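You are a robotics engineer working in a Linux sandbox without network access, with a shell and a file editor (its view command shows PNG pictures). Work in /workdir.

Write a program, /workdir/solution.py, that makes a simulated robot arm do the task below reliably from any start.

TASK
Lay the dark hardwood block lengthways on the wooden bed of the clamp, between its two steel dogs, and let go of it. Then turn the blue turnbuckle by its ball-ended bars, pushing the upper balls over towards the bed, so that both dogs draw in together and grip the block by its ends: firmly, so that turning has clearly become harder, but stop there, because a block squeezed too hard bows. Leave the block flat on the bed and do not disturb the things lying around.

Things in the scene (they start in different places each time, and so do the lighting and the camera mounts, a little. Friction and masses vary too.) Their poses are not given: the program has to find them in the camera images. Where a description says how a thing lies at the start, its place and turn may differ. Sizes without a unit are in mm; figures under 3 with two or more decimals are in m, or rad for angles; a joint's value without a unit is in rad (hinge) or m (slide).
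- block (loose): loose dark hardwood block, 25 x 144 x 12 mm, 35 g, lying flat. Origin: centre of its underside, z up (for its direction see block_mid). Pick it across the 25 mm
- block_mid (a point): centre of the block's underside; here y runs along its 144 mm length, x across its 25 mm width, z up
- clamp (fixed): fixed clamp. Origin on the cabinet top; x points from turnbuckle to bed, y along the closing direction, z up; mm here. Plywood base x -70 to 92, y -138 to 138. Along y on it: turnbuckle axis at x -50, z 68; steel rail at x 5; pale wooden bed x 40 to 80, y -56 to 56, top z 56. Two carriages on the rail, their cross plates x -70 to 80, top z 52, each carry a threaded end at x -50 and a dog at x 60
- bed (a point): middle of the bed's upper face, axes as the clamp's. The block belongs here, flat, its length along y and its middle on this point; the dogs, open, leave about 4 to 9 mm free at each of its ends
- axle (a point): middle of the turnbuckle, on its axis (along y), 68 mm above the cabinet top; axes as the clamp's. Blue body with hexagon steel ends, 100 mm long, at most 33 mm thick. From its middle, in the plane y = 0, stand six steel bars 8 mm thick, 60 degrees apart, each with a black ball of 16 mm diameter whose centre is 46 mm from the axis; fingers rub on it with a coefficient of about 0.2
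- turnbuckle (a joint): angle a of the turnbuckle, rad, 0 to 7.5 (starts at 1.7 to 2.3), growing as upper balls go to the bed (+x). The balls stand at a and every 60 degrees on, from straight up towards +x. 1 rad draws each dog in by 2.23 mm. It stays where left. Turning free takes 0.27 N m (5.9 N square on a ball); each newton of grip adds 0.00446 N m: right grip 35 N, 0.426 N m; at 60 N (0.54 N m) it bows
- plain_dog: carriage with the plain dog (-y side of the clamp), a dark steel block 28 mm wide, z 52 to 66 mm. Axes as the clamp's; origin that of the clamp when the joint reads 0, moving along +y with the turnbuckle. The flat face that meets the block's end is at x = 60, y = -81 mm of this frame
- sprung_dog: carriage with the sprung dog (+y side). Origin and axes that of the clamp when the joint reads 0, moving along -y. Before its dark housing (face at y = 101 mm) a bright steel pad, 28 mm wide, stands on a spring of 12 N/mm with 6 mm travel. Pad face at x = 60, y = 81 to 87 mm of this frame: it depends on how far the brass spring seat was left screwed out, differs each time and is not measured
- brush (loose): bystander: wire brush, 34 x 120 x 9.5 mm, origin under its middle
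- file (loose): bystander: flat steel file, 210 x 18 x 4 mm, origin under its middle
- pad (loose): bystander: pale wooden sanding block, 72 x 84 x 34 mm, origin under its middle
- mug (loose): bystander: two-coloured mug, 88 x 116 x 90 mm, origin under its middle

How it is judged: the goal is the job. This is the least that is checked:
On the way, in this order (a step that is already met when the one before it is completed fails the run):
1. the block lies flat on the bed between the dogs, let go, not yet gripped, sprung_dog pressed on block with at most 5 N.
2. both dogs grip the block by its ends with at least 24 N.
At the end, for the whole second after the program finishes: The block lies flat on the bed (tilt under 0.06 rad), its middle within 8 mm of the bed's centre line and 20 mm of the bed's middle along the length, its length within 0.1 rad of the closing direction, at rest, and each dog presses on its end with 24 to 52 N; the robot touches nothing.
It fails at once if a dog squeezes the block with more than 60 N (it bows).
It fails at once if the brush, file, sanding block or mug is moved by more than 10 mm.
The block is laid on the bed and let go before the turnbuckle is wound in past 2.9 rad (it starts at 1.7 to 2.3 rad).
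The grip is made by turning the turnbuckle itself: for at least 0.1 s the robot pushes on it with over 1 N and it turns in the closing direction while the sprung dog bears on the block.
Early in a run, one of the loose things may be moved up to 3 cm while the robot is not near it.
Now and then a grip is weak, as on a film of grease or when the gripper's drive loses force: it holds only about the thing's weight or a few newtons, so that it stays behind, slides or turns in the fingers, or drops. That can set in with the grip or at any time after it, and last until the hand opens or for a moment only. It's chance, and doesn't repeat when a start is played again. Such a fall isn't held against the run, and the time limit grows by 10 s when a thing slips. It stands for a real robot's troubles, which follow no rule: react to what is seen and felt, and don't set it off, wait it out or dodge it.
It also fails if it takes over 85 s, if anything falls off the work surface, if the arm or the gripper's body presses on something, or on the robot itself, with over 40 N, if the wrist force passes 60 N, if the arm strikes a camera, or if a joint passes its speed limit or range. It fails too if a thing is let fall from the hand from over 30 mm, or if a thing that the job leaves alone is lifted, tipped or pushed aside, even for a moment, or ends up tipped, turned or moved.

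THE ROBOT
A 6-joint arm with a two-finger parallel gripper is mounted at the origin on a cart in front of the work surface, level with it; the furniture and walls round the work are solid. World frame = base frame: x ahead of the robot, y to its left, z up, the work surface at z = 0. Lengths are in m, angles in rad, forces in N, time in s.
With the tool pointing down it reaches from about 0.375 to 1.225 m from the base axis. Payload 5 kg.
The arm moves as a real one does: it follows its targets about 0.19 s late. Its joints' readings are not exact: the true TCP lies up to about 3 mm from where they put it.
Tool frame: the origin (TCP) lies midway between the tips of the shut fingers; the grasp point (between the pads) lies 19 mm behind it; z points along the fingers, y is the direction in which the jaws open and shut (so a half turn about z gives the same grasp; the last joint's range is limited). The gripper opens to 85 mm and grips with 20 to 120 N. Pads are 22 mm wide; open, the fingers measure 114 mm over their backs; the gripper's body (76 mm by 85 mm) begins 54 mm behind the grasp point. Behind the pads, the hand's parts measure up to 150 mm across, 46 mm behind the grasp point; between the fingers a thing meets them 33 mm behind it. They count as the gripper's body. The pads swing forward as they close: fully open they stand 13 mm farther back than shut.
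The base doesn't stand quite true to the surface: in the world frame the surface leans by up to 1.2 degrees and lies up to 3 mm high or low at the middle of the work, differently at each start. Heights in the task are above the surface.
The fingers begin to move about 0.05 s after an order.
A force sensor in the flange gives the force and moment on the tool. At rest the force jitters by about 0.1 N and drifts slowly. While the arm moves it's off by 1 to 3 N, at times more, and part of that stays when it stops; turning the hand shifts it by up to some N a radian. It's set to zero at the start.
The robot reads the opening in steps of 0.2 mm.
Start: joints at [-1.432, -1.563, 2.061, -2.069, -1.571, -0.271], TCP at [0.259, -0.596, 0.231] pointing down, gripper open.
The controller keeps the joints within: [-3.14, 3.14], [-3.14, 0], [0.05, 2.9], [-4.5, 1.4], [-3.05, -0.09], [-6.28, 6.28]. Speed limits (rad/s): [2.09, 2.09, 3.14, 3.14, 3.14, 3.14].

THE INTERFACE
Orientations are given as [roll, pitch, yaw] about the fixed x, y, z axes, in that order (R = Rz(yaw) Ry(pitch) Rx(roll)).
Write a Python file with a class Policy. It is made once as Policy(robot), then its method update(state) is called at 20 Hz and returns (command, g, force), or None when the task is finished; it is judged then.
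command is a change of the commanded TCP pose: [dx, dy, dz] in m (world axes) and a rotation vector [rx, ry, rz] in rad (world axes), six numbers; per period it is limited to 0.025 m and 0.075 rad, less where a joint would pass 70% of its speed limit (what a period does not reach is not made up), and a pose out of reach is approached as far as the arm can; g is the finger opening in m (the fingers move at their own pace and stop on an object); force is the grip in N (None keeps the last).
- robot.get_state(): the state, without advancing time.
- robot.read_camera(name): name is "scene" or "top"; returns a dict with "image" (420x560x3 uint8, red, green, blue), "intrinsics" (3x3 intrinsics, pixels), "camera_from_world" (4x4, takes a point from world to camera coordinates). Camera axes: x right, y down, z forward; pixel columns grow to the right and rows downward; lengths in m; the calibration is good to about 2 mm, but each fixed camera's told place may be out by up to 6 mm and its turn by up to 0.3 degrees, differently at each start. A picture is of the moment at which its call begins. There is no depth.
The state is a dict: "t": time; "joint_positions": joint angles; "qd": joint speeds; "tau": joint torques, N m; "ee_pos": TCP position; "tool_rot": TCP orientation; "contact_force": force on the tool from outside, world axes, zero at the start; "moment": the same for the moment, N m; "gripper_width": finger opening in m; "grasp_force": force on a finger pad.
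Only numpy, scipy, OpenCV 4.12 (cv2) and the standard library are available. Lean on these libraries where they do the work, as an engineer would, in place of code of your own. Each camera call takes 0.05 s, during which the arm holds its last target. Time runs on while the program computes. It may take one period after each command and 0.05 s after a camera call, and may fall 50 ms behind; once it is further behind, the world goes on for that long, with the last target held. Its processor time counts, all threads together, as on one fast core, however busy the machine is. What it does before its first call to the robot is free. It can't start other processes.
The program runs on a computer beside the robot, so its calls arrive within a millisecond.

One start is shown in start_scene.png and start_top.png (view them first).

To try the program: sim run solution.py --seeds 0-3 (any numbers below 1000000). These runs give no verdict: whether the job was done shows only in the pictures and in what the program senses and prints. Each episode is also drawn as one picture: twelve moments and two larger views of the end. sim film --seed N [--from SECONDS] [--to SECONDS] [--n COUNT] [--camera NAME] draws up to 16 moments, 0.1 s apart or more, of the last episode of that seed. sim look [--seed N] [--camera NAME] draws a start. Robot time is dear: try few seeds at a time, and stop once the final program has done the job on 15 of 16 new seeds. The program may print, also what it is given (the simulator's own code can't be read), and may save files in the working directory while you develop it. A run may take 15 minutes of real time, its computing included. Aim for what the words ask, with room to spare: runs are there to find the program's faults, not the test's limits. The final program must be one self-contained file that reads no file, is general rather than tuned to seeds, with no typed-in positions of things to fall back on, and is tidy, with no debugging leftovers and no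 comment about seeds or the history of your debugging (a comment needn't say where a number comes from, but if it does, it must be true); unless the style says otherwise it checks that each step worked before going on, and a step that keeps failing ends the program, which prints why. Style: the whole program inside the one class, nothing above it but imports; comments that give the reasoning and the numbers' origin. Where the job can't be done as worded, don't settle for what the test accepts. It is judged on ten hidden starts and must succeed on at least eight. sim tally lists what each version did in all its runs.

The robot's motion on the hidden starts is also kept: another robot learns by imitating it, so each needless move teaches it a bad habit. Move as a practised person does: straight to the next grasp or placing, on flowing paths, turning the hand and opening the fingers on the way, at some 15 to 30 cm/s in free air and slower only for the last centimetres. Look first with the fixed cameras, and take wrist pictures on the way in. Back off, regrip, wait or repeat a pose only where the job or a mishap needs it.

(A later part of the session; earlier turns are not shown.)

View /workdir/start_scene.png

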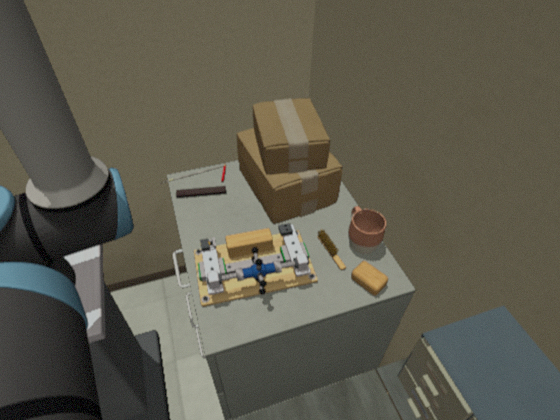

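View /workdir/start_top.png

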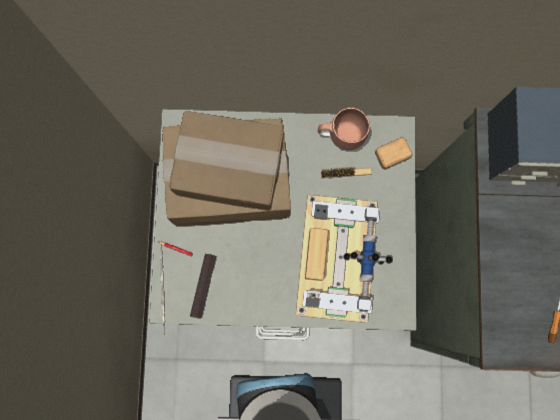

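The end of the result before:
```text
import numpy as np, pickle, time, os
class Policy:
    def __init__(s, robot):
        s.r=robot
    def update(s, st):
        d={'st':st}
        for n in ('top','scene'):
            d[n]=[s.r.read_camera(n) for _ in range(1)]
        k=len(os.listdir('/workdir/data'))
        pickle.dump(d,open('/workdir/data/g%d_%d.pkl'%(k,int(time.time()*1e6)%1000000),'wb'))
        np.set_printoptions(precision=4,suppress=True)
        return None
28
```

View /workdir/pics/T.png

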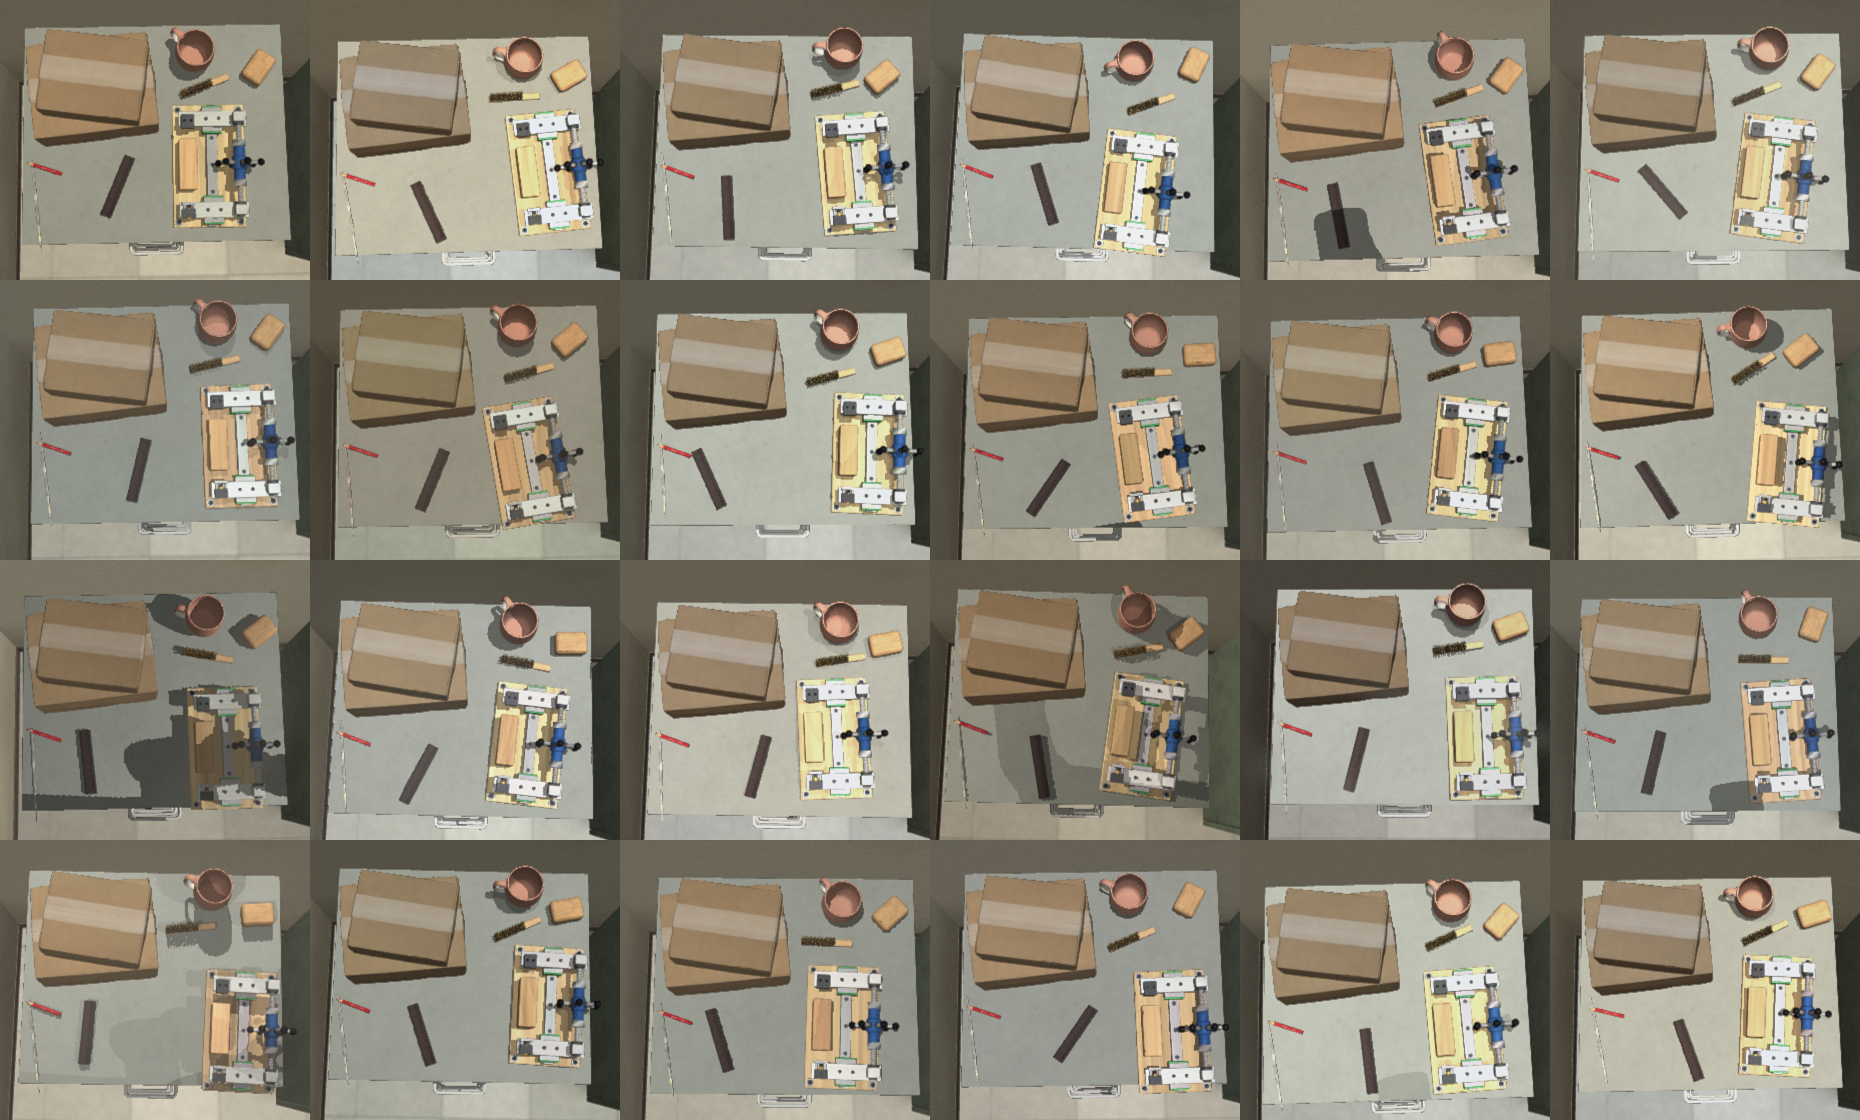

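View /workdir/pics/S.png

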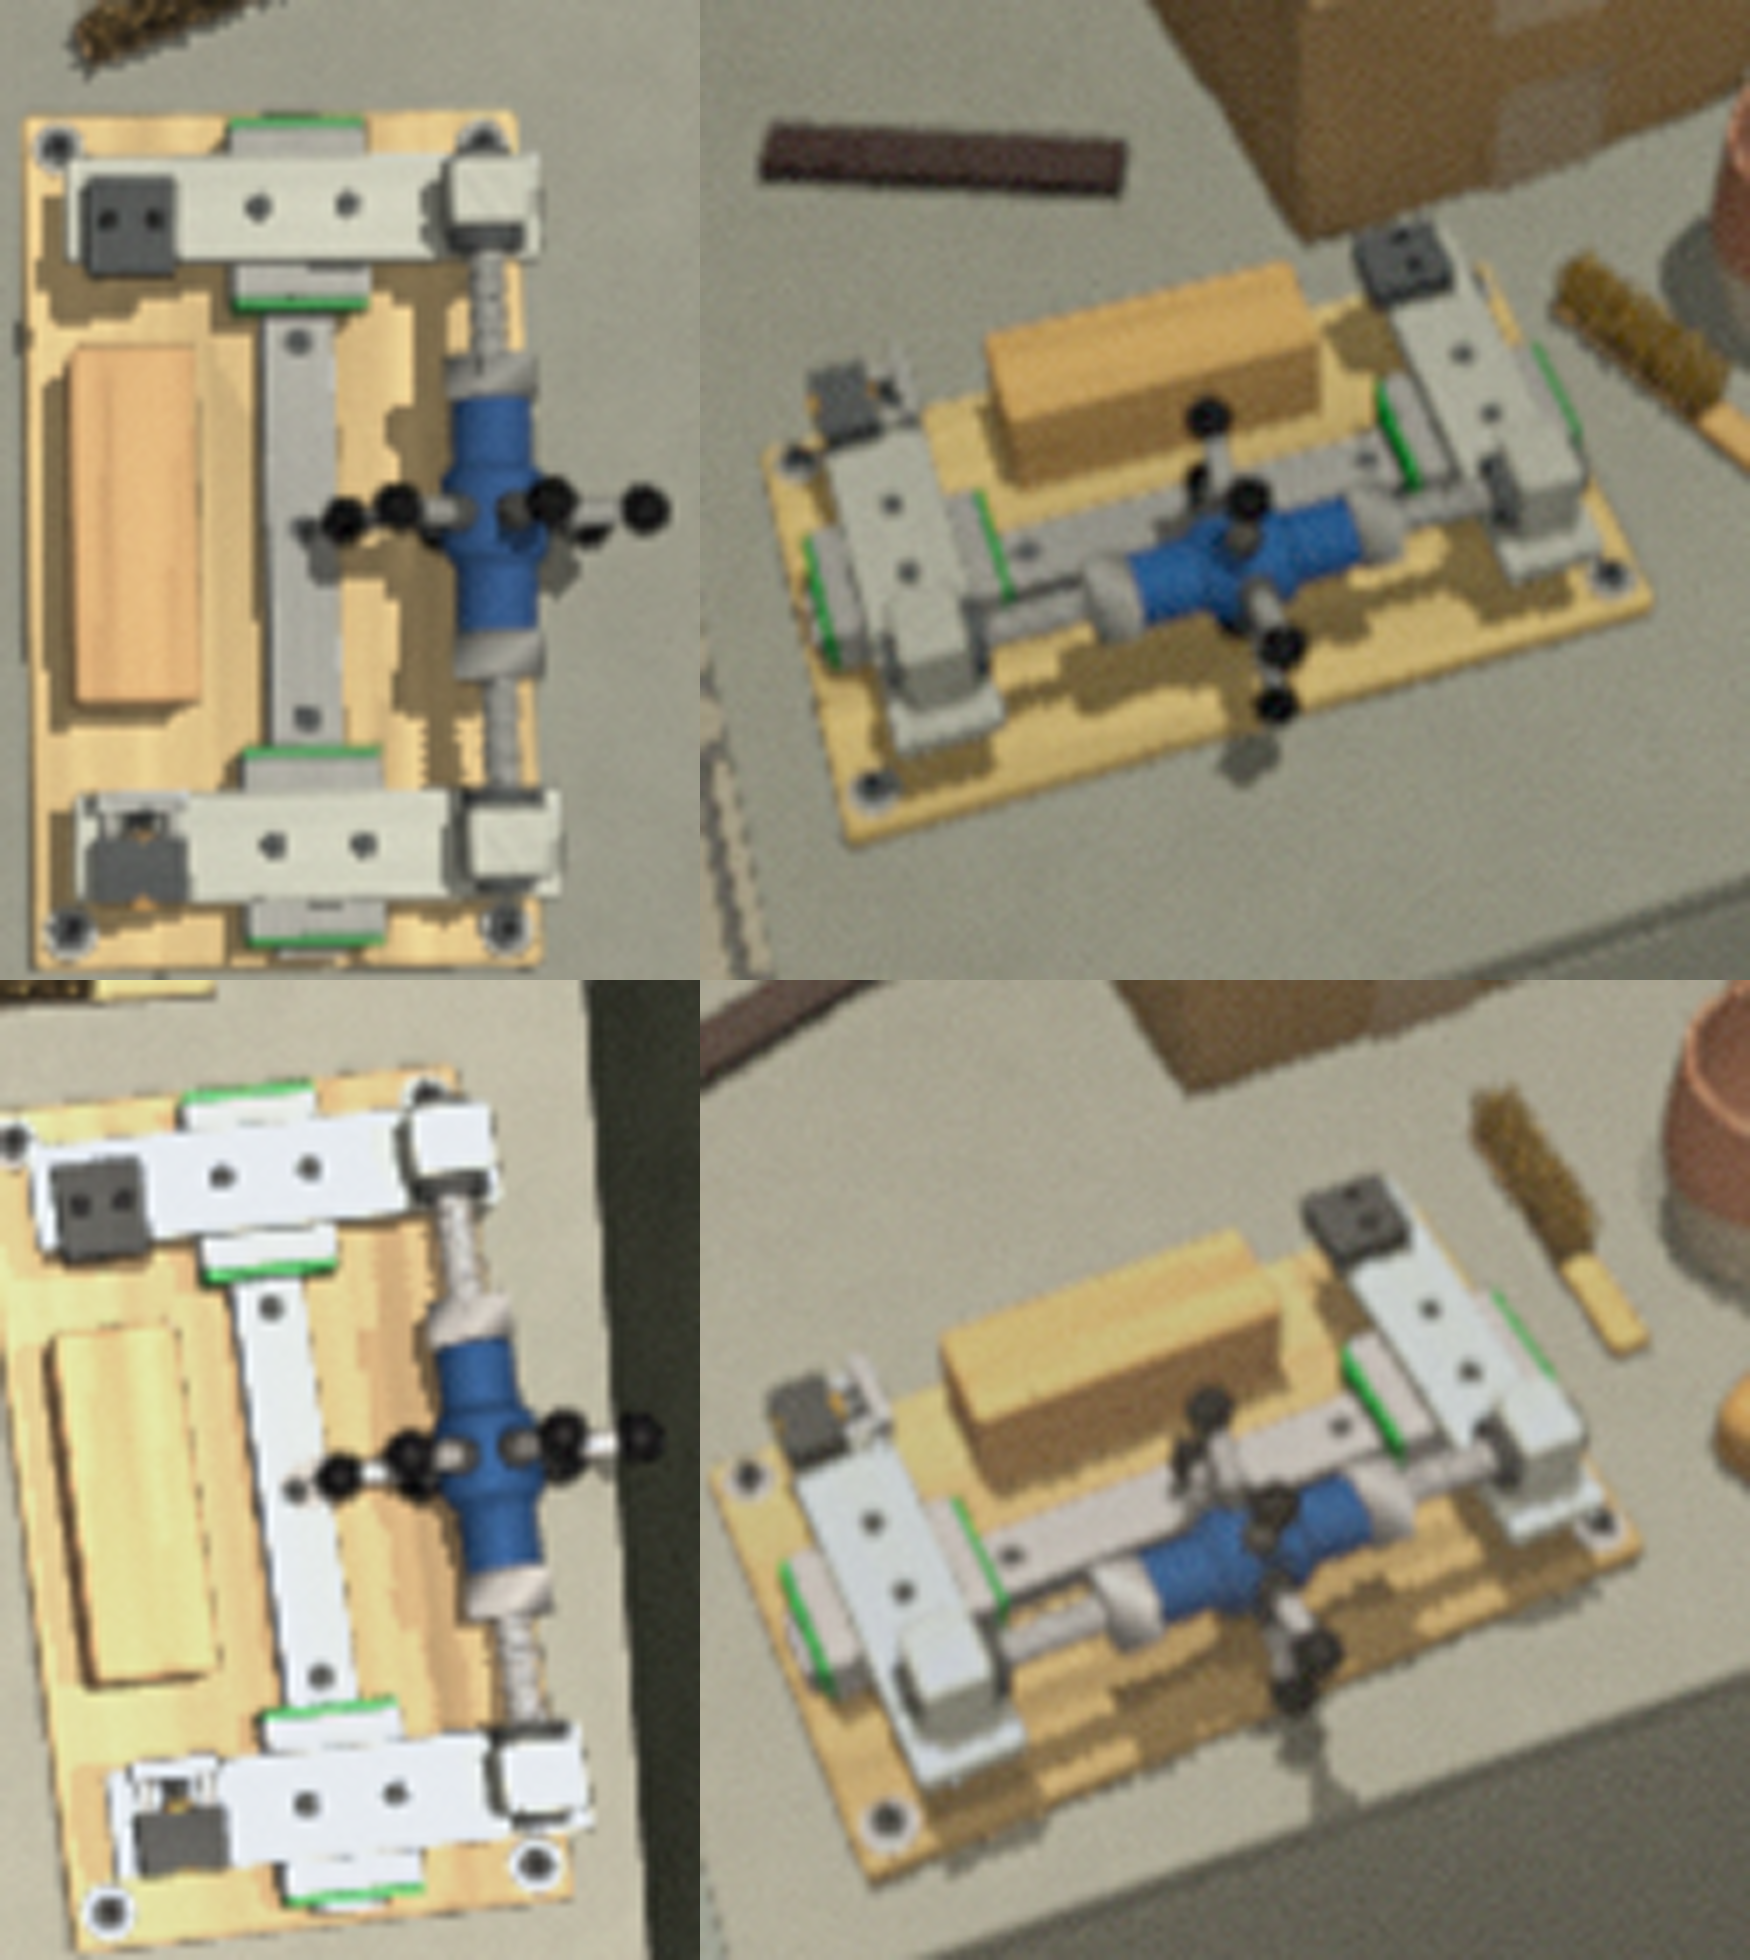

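```bash
cd /workdir; cat > calib.py <<'E'
import pickle,glob,cv2,numpy as np
from scipy.optimize import least_squares
from scipy.spatial.transform import Rotation as Rot
from scipy.ndimage import map_coordinates
np.set_printoptions(precision=2,suppress=True,linewidth=160)
D=[pickle.load(open(f,'rb')) for f in sorted(glob.glob('data/g*.pkl'))]
def proj(c,P,e=np.zeros(6)):
    T=c['camera_from_world'];q=P@T[:3,:3].T+T[:3,3]
    q=q+e[:3]+np.cross(e[3:],q)
    q=q@c['intrinsics'].T;return q[...,:2]/q[...,2:]
def back(c,uv,z):
    T=np.linalg.inv(c['camera_from_world']);d=T[:3,:3]@np.linalg.solve(c['intrinsics'],[*uv,1]);return T[:3,3]+d*(z-T[2,3])/d[2]
G0=np.array([5,60,27, 5,14,104,53, 80,-58,126,14.])
def marks(G,a):
    L=[(G[0],s*G[1],G[2]) for s in(1,-1)]+[(G[3]+t*G[4],s*(G[5]-2.23*a),G[6]) for s in(1,-1) for t in(1,-1)]+[(x,s*G[9],G[10]) for x in G[7:9] for s in(1,-1)]
    L+=[(-50+46*np.sin(a+k*np.pi/3),0,68+46*np.cos(a+k*np.pi/3)) for k in range(6)]
    return np.array(L)/1e3
def world(p,L): return Rot.from_rotvec([p[4],p[5],0]).apply(Rot.from_euler('z',p[3]).apply(L))+p[:3]
def dog(g,s): return cv2.GaussianBlur(g,(0,0),2*s)-cv2.GaussianBlur(g,(0,0),s)
def peak(m,uv,r=2):
    u,v=np.round(uv).astype(int);w=m[v-r:v+r+1,u-r:u+r+1];j,i=np.unravel_index(w.argmax(),w.shape);u+=i-r;v+=j-r
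    w=m[v-1:v+2,u-1:u+2]
    if w.argmax()!=4: return None
    return np.array([u+.5*(w[1,0]-w[1,2])/(w[1,0]-2*w[1,1]+w[1,2]),v+.5*(w[0,1]-w[2,1])/(w[0,1]-2*w[1,1]+w[2,1])])
OBS=[];P=[];V=[]
for d in D:
    obs=[];vv=[]
    for ci,n in enumerate(('top','scene')):
        c=d[n][0];im=c['image'].astype(np.float32);b=cv2.GaussianBlur(im,(0,0),1)
        m=((b[...,2]>1.45*b[...,0]+8)&(b[...,2]>1.25*b[...,1])).astype(np.uint8)
        m=cv2.morphologyEx(m,cv2.MORPH_CLOSE,np.ones((7,7)))
        k,lab,st,ce=cv2.connectedComponentsWithStats(m);i=1+st[1:,4].argmax()
        ax=back(c,ce[i],.068)
        g=np.log(im.mean(2)+20);S=dog(g,1.0);B=dog(g,2.2)
        best=[]
        dx=np.mgrid[-8:9:1.,-8:9:1.].reshape(2,-1).T/1e3
        for yaw in np.pi/2+np.arange(-.4,.4,.01):
            L=Rot.from_euler('z',yaw).apply(marks(G0,2)[:10]-[-.05,0,.068])+ax
            uv=proj(c,L[None]+np.c_[dx,0*dx[:,0]][:,None])
            s=np.minimum(map_coordinates(S,[uv[...,1],uv[...,0]],order=1),.15).sum(1);j=s.argmax();best.append((s[j],yaw,*dx[j]))
        s,yaw,x,y=max(best);p=np.r_[ax+[x,y,0]-Rot.from_euler('z',yaw).apply([-.05,0,.068]),yaw,0,0]
        A=np.arange(1.5,2.55,.02);sc=[]
        for a in A:
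            L=marks(G0,a)[10:];uv=proj(c,world(p,L));sc.append(map_coordinates(B,uv.T[::-1],order=1).sum())
        a=A[np.argmax(sc)]
        L=marks(G0,a);uv=proj(c,world(p,L));o=cv2.resize(c['image'][...,::-1],None,fx=3,fy=3,interpolation=cv2.INTER_CUBIC)
        for j in range(16):
            if j>=10 and (L[j,2]<.06 if ci==0 else (L[j,2]-.068)-(L[j,0]+.05)<-.01):continue
            q=peak(S if j<10 else B,uv[j])
            if q is not None: obs.append((ci,j,*q));cv2.circle(o,tuple(np.int32(q*3+1.5)),2,(0,0,255),-1)
        u,v=np.int32(ce[i]*3);vv.append(o[v-210:v+210,u-210:u+210])
        print(n,round(s,2),p*[1e3,1e3,1e3,1,1,1],round(a,2),st[i,4],end=' | ')
        if ci==0:P.append(np.r_[p,a,np.zeros(12)])
    print();OBS.append(np.array(obs));V+=vv
cv2.imwrite('pics/S.png',np.vstack([np.hstack(V[i*4+20:i*4+24]) for i in range(4)]))
def res1(G,p,d,o):
    W=world(p,marks(G,p[6]));r=[]
    for ci,n in enumerate(('top','scene')):
        k=o[o[:,0]==ci];r.append((proj(d[n][0],W[k[:,1].astype(int)],p[7+6*ci:13+6*ci])-k[:,2:]).ravel()/.3)
    return np.r_[np.concatenate(r),p[2]/.003,p[4:6]/.01,p[7:]/np.tile([.0035]*3+[.003]*3,2)]
import scipy.sparse as sp
def res(x): return np.concatenate([res1(x[:11],x[11+19*i:30+19*i],D[i],OBS[i]) for i in range(len(D))])
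ns=[len(res1(G0,P[i],D[i],OBS[i])) for i in range(len(D))]
J=sp.hstack([np.ones((sum(ns),11)),sp.block_diag([np.ones((n,19)) for n in ns])])
r=least_squares(res,np.r_[G0,np.concatenate(P)],jac_sparsity=J,loss='soft_l1',x_scale='jac',max_nfev=60)
print(r.x[:11]);X=r.x[11:].reshape(-1,19);print(X*np.r_[1e3,1e3,1e3,1,57,57,1,np.tile([1e3]*3+[57]*3,2)])
R=[]
for i in range(len(D)):
    o=OBS[i];R.append(np.c_[o[:,:2],res1(r.x[:11],X[i],D[i],o)[:2*len(o)].reshape(-1,2)*.3])
R=np.vstack(R)
for ci in(0,1):
    for j in range(16):
        k=R[(R[:,0]==ci)&(R[:,1]==j)]
        if len(k):print(ci,j,len(k),np.median(k[:,2:],0),k[:,2:].std(0))
E
time python3 calib.py
```

View /workdir/pics/S.png

```text
top 1.5 [ 515.74 -104.38    0.      1.58    0.      0.  ] 1.84 358 | scene 1.27 [ 522.36 -109.85   -0.      1.54    0.      0.  ] 1.86 344 | 
top 1.5 [ 525.48 -176.39    0.      1.67    0.      0.  ] 1.78 332 | scene 1.45 [ 532.79 -174.54   -0.      1.66    0.      0.  ] 1.78 247 | 
top 1.5 [ 528.85 -146.87    0.      1.67    0.      0.  ] 2.22 340 | scene 1.37 [ 520.31 -142.09    0.      1.67    0.      0.  ] 2.12 380 | 
top 1.5 [ 481.29 -104.86    0.      1.49    0.      0.  ] 1.98 345 | scene 1.49 [ 482.4  -111.34   -0.      1.48    0.      0.  ] 1.98 330 | 
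top 1.5 [ 519.2 -123.6    0.     1.7    0.     0. ] 2.22 362 | scene 1.42 [ 519.42 -122.99   -0.      1.7     0.      0.  ] 2.06 268 | 
top 1.5 [ 509.52 -124.84    0.      1.44    0.      0.  ] 2.12 220 | scene 1.37 [ 510.45 -131.73   -0.      1.42    0.      0.  ] 1.98 363 | 
top 1.5 [ 521.71 -159.37    0.      1.6     0.      0.  ] 2.22 276 | scene 1.26 [ 516.8  -157.73    0.      1.56    0.      0.  ] 2.1 374 | 
top 0.48 [ 509.21 -102.97    0.      1.67    0.      0.  ] 2.24 107 | scene 1.32 [ 488.43 -113.51   -0.      1.74    0.      0.  ] 2.0 305 | 
top 1.5 [ 509.27 -192.03    0.      1.54    0.      0.  ] 2.18 365 | scene 1.31 [ 517.14 -179.22    0.      1.51    0.      0.  ] 2.06 383 | 
top 1.5 [ 509.48 -115.12    0.      1.7     0.      0.  ] 2.0 333 | scene 1.38 [ 510.68 -122.66    0.      1.7     0.      0.  ] 1.92 209 | 
top 1.5 [ 513.56 -142.96    0.      1.46    0.      0.  ] 1.86 352 | scene 1.47 [ 503.6  -152.27    0.      1.44    0.      0.  ] 1.88 345 | 
top 1.5 [ 485.33 -163.55    0.      1.46    0.      0.  ] 2.04 350 | scene 1.43 [ 479.36 -162.75    0.      1.45    0.      0.  ] 2.02 345 | 
top 0.55 [ 484.23 -156.89    0.      1.87    0.      0.  ] 2.32 49 | scene 1.28 [ 483.07 -151.1     0.      1.6     0.      0.  ] 1.98 379 | 
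top 1.5 [ 520.72 -134.42    0.      1.49    0.      0.  ] 2.22 361 | scene 1.31 [ 517.74 -129.48   -0.      1.46    0.      0.  ] 2.08 364 | 
top 1.5 [ 527.1  -115.59    0.      1.63    0.      0.  ] 2.04 324 | scene 1.19 [ 523.67 -113.21   -0.      1.62    0.      0.  ] 1.96 203 | 
top 1.5 [ 510.   -138.78    0.      1.47    0.      0.  ] 2.12 322 | scene 1.26 [ 509.39 -130.07   -0.      1.45    0.      0.  ] 2.04 296 | 
top 1.5 [ 494.51 -161.46    0.      1.61    0.      0.  ] 1.8 279 | scene 1.25 [ 496.08 -172.53    0.      1.61    0.      0.  ] 1.86 398 | 
top 1.5 [ 502.87 -152.91    0.      1.64    0.      0.  ] 2.26 316 | scene 1.3 [ 505.91 -154.83   -0.      1.65    0.      0.  ] 2.18 379 | 
top 1.5 [ 471.45 -191.07    0.      1.55    0.      0.  ] 1.76 232 | scene 1.39 [ 473.55 -190.46    0.      1.52    0.      0.  ] 1.62 398 | 
top 1.5 [ 530.09 -191.01    0.      1.54    0.      0.  ] 2.22 355 | scene 1.28 [ 529.13 -187.34    0.      1.52    0.      0.  ] 2.18 417 | 
top 1.5 [ 502.01 -119.43    0.      1.55    0.      0.  ] 1.74 371 | scene 1.21 [ 499.14 -113.52    0.      1.52    0.      0.  ] 1.7 284 | 
top 1.5 [ 469.4  -174.71    0.      1.61    0.      0.  ] 1.76 374 | scene 1.29 [ 470.51 -175.31    0.      1.6     0.      0.  ] 1.74 381 | 
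top 1.5 [ 498.2  -140.2     0.      1.64    0.      0.  ] 2.28 373 | scene 1.23 [ 501.15 -137.46    0.      1.61    0.      0.  ] 2.16 306 | 
top 1.5 [ 514.69 -144.6     0.      1.52    0.      0.  ] 1.72 338 | scene 1.33 [ 517.75 -147.83    0.      1.5     0.      0.  ] 1.64 369 | 
top 1.5 [ 519.98 -190.47    0.      1.55    0.      0.  ] 2.28 233 | scene 1.33 [ 520.97 -180.62    0.      1.52    0.      0.  ] 2.28 333 | 
top 1.5 [ 508.04 -113.65    0.      1.51    0.      0.  ] 1.82 382 | scene 1.3 [ 503.47 -114.68   -0.      1.48    0.      0.  ] 1.86 300 | 
top 1.5 [ 510.83 -161.7     0.      1.58    0.      0.  ] 1.88 325 | scene 1.21 [ 515.05 -155.7    -0.      1.55    0.      0.  ] 1.9 301 | 
top 1.5 [ 464.2  -148.      0.      1.45    0.      0.  ] 1.76 378 | scene 1.48 [ 467.59 -150.74   -0.      1.43    0.      0.  ] 1.74 367 | 
[  4.68  59.39  30.38   4.63  13.97 103.69  55.27  79.43 -58.05 125.62  17.64]
[[ 518.92 -109.25    0.25    1.56   -0.1     0.73    1.86   -2.79    1.48   -0.06   -0.1    -0.12   -0.02    2.42    0.81   -1.72   -0.03    0.08    0.03]
 [ 529.3  -175.23    1.16    1.65   -0.33    0.09    1.78    0.52    2.25   -2.94   -0.03   -0.      0.01    2.39   -0.52    1.24   -0.08    0.04    0.04]
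 [ 523.93 -146.12    1.44    1.65   -0.43    0.55    2.13   -0.46   -0.67   -0.1     0.18    0.01    0.04   -0.54   -0.65   -1.75   -0.03   -0.25    0.05]
 [ 481.29 -108.78    0.21    1.47   -0.61   -1.03    1.91   -1.93   -0.2    -1.03   -0.01   -0.1    -0.01    0.49    1.88   -0.67   -0.09    0.08   -0.05]
 [ 519.64 -124.48    0.61    1.68   -0.23   -0.24    2.1    -1.74    0.44   -0.82    0.04    0.01    0.1     1.1     0.82   -1.07   -0.     -0.08   -0.03]
 [ 508.47 -126.87   -1.92    1.43    0.7    -0.54    2.02   -2.49   -0.8     0.94   -0.01   -0.09   -0.36   -0.21    4.     -0.65    0.02    0.22    0.07]
 [ 518.71 -159.76    0.88    1.58    0.33    0.32    2.14   -1.02   -1.24   -0.68    0.08   -0.04   -0.03   -0.77    0.64   -1.15   -0.     -0.05    0.05]
 [ 504.22 -113.43   -2.95    1.71    0.75   -0.49    2.05   -4.86   -1.58   18.56    0.13   -0.19    0.98   -0.85    2.58   -4.2    -0.03   -0.85   -0.17]
 [ 512.36 -185.07    2.03    1.52   -0.32   -0.07    2.08    0.96    1.37   -3.97   -0.06    0.18   -0.07    1.44   -0.92    1.12    0.07    0.09    0.06]
 [ 510.85 -120.21   -2.04    1.69    0.19   -0.77    1.95   -2.81    0.99    2.12    0.01   -0.09    0.06    1.35    1.79   -1.24   -0.01   -0.01   -0.02]
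 [ 506.65 -148.36   -1.94    1.44    0.4    -0.68    1.9    -2.18   -1.67    1.89    0.2    -0.16   -0.05   -1.37    2.89   -1.21   -0.06   -0.02    0.05]
 [ 481.43 -162.36   -1.03    1.44    0.08   -0.7     2.01    0.97   -1.84   -0.44    0.13   -0.02   -0.1    -2.05    1.21    1.96   -0.09    0.02    0.04]
 [ 446.19 -136.25   -1.02    1.62   -0.27    1.65    1.95   -3.38   -0.18   22.03   -0.06   -0.65  -14.05   -0.66    0.21   -8.16   -0.02    2.63    0.22]
 [ 516.2  -135.34    7.18    1.47   -0.39    0.12    2.13   -2.1    -1.87   -1.73    0.06   -0.06   -0.24   -0.74    0.12   -5.55    0.01    0.07    0.1 ]
 [ 525.78 -112.88   -0.11    1.61   -0.27    0.52    1.97    0.57   -0.24   -2.02    0.06    0.06    0.05   -0.18    1.04    1.98   -0.08   -0.11    0.02]
 [ 508.14 -136.92    2.88    1.45   -0.86   -0.76    2.1     0.65   -0.54   -1.63    0.07    0.03   -0.05   -0.42   -1.32   -0.56   -0.01    0.02    0.02]
 [ 497.47 -164.81   -4.88    1.6     0.47   -0.73    1.87   -0.4     1.22    0.62   -0.     -0.14    0.04    1.2     2.47    2.08   -0.15    0.04   -0.02]
 [ 506.84 -152.9    -2.2     1.64   -0.39    0.58    2.19   -0.11    1.68    0.1    -0.04    0.05    0.3     1.58    1.25    1.99   -0.06   -0.13   -0.06]
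 [ 469.55 -192.46    0.99    1.53    0.13    0.12    1.73   -1.38    0.03   -1.1    -0.     -0.07   -0.5     0.62    0.58   -1.12   -0.      0.19    0.17]
 [ 529.13 -187.12   -0.92    1.53    0.47   -0.91    2.25    0.82   -0.29   -1.84    0.08    0.08   -0.12   -0.34    1.66    3.67    0.01    0.03    0.1 ]
 [ 499.32 -120.38    3.05    1.53    0.24   -0.23    1.75   -0.76    0.06   -0.19    0.17   -0.06   -0.02    0.24   -1.69   -3.21    0.02   -0.04    0.12]
 [ 470.3  -172.64   -2.38    1.6    -0.01   -1.45    1.76    0.73    0.22   -0.53    0.03    0.03   -0.01   -0.01    1.92    3.96   -0.06    0.01   -0.  ]
 [ 499.82 -141.56    1.2     1.62   -0.07    0.49    2.2    -0.97    1.12    1.46   -0.04   -0.03    0.15    1.1    -1.86   -3.96    0.04   -0.08   -0.04]
 [ 516.52 -146.11   -2.77    1.5     0.6    -0.29    1.72   -1.53    1.21    2.31   -0.02   -0.03    0.03    1.31    1.31   -0.37    0.04   -0.01   -0.  ]
 [ 519.21 -187.2     4.1     1.54    0.24    0.5     2.31    0.49    0.34   -2.07    0.      0.02   -0.02    0.34   -1.8    -0.65    0.03   -0.01    0.06]
 [ 503.75 -113.58   -0.58    1.49    0.9    -0.69    1.89   -1.14   -0.84   -0.42    0.12   -0.     -0.14   -0.32    2.15   -0.08    0.03    0.02    0.13]
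 [ 512.55 -161.68    2.3     1.57    0.41    0.66    1.92   -0.45    0.58   -0.14   -0.03   -0.03   -0.      0.73   -1.79   -2.17    0.06   -0.      0.04]
 [ 465.94 -148.83   -0.62    1.43   -0.38   -0.74    1.79   -0.03    1.27   -0.76    0.03   -0.05   -0.03    1.31    0.72    1.3    -0.13    0.06    0.05]]
0 0 28 [-0.03 -0.06] [0.31 0.22]
0 1 27 [-0.05  0.02] [0.12 0.17]
0 2 28 [-0.01  0.06] [0.16 0.14]
0 3 27 [-0.    0.07] [0.08 0.14]
0 4 27 [0.01 0.05] [0.14 0.16]
0 5 28 [0.03 0.07] [0.39 0.45]
0 6 28 [0.02 0.03] [0.4  0.52]
0 7 27 [-0.01 -0.03] [0.09 0.1 ]
0 8 28 [-0.08 -0.03] [0.26 0.13]
0 9 28 [0.02 0.13] [0.24 0.28]
0 10 2 [0.25 0.13] [0.19 0.14]
0 13 26 [-0.22 -0.01] [0.57 0.56]
0 14 27 [ 0.06 -0.03] [1.   0.43]
0 15 22 [ 0.18 -0.72] [0.92 0.5 ]
1 0 28 [0.06 0.04] [0.1  0.17]
1 1 28 [ 0.1  -0.07] [0.21 0.21]
1 2 28 [0.02 0.03] [0.08 0.06]
1 3 28 [0.01 0.  ] [0.11 0.11]
1 4 28 [ 0.01 -0.07] [0.15 0.14]
1 5 28 [-0.01 -0.02] [0.19 0.1 ]
1 6 28 [ 0.02 -0.04] [0.21 0.14]
1 7 27 [-0.84  0.15] [1.79 0.5 ]
1 8 28 [-0.02  0.04] [0.13 0.17]
1 9 28 [ 0.07 -0.05] [0.14 0.14]
1 12 26 [-0.17  0.01] [0.18 0.47]
1 13 25 [-0.13  0.04] [0.52 0.59]
1 14 28 [-0.02 -0.21] [0.3  0.25]
1 15 16 [0.03 0.78] [0.17 0.41]

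real	0m8.396s
user	0m8.755s
sys	0m0.406s
```

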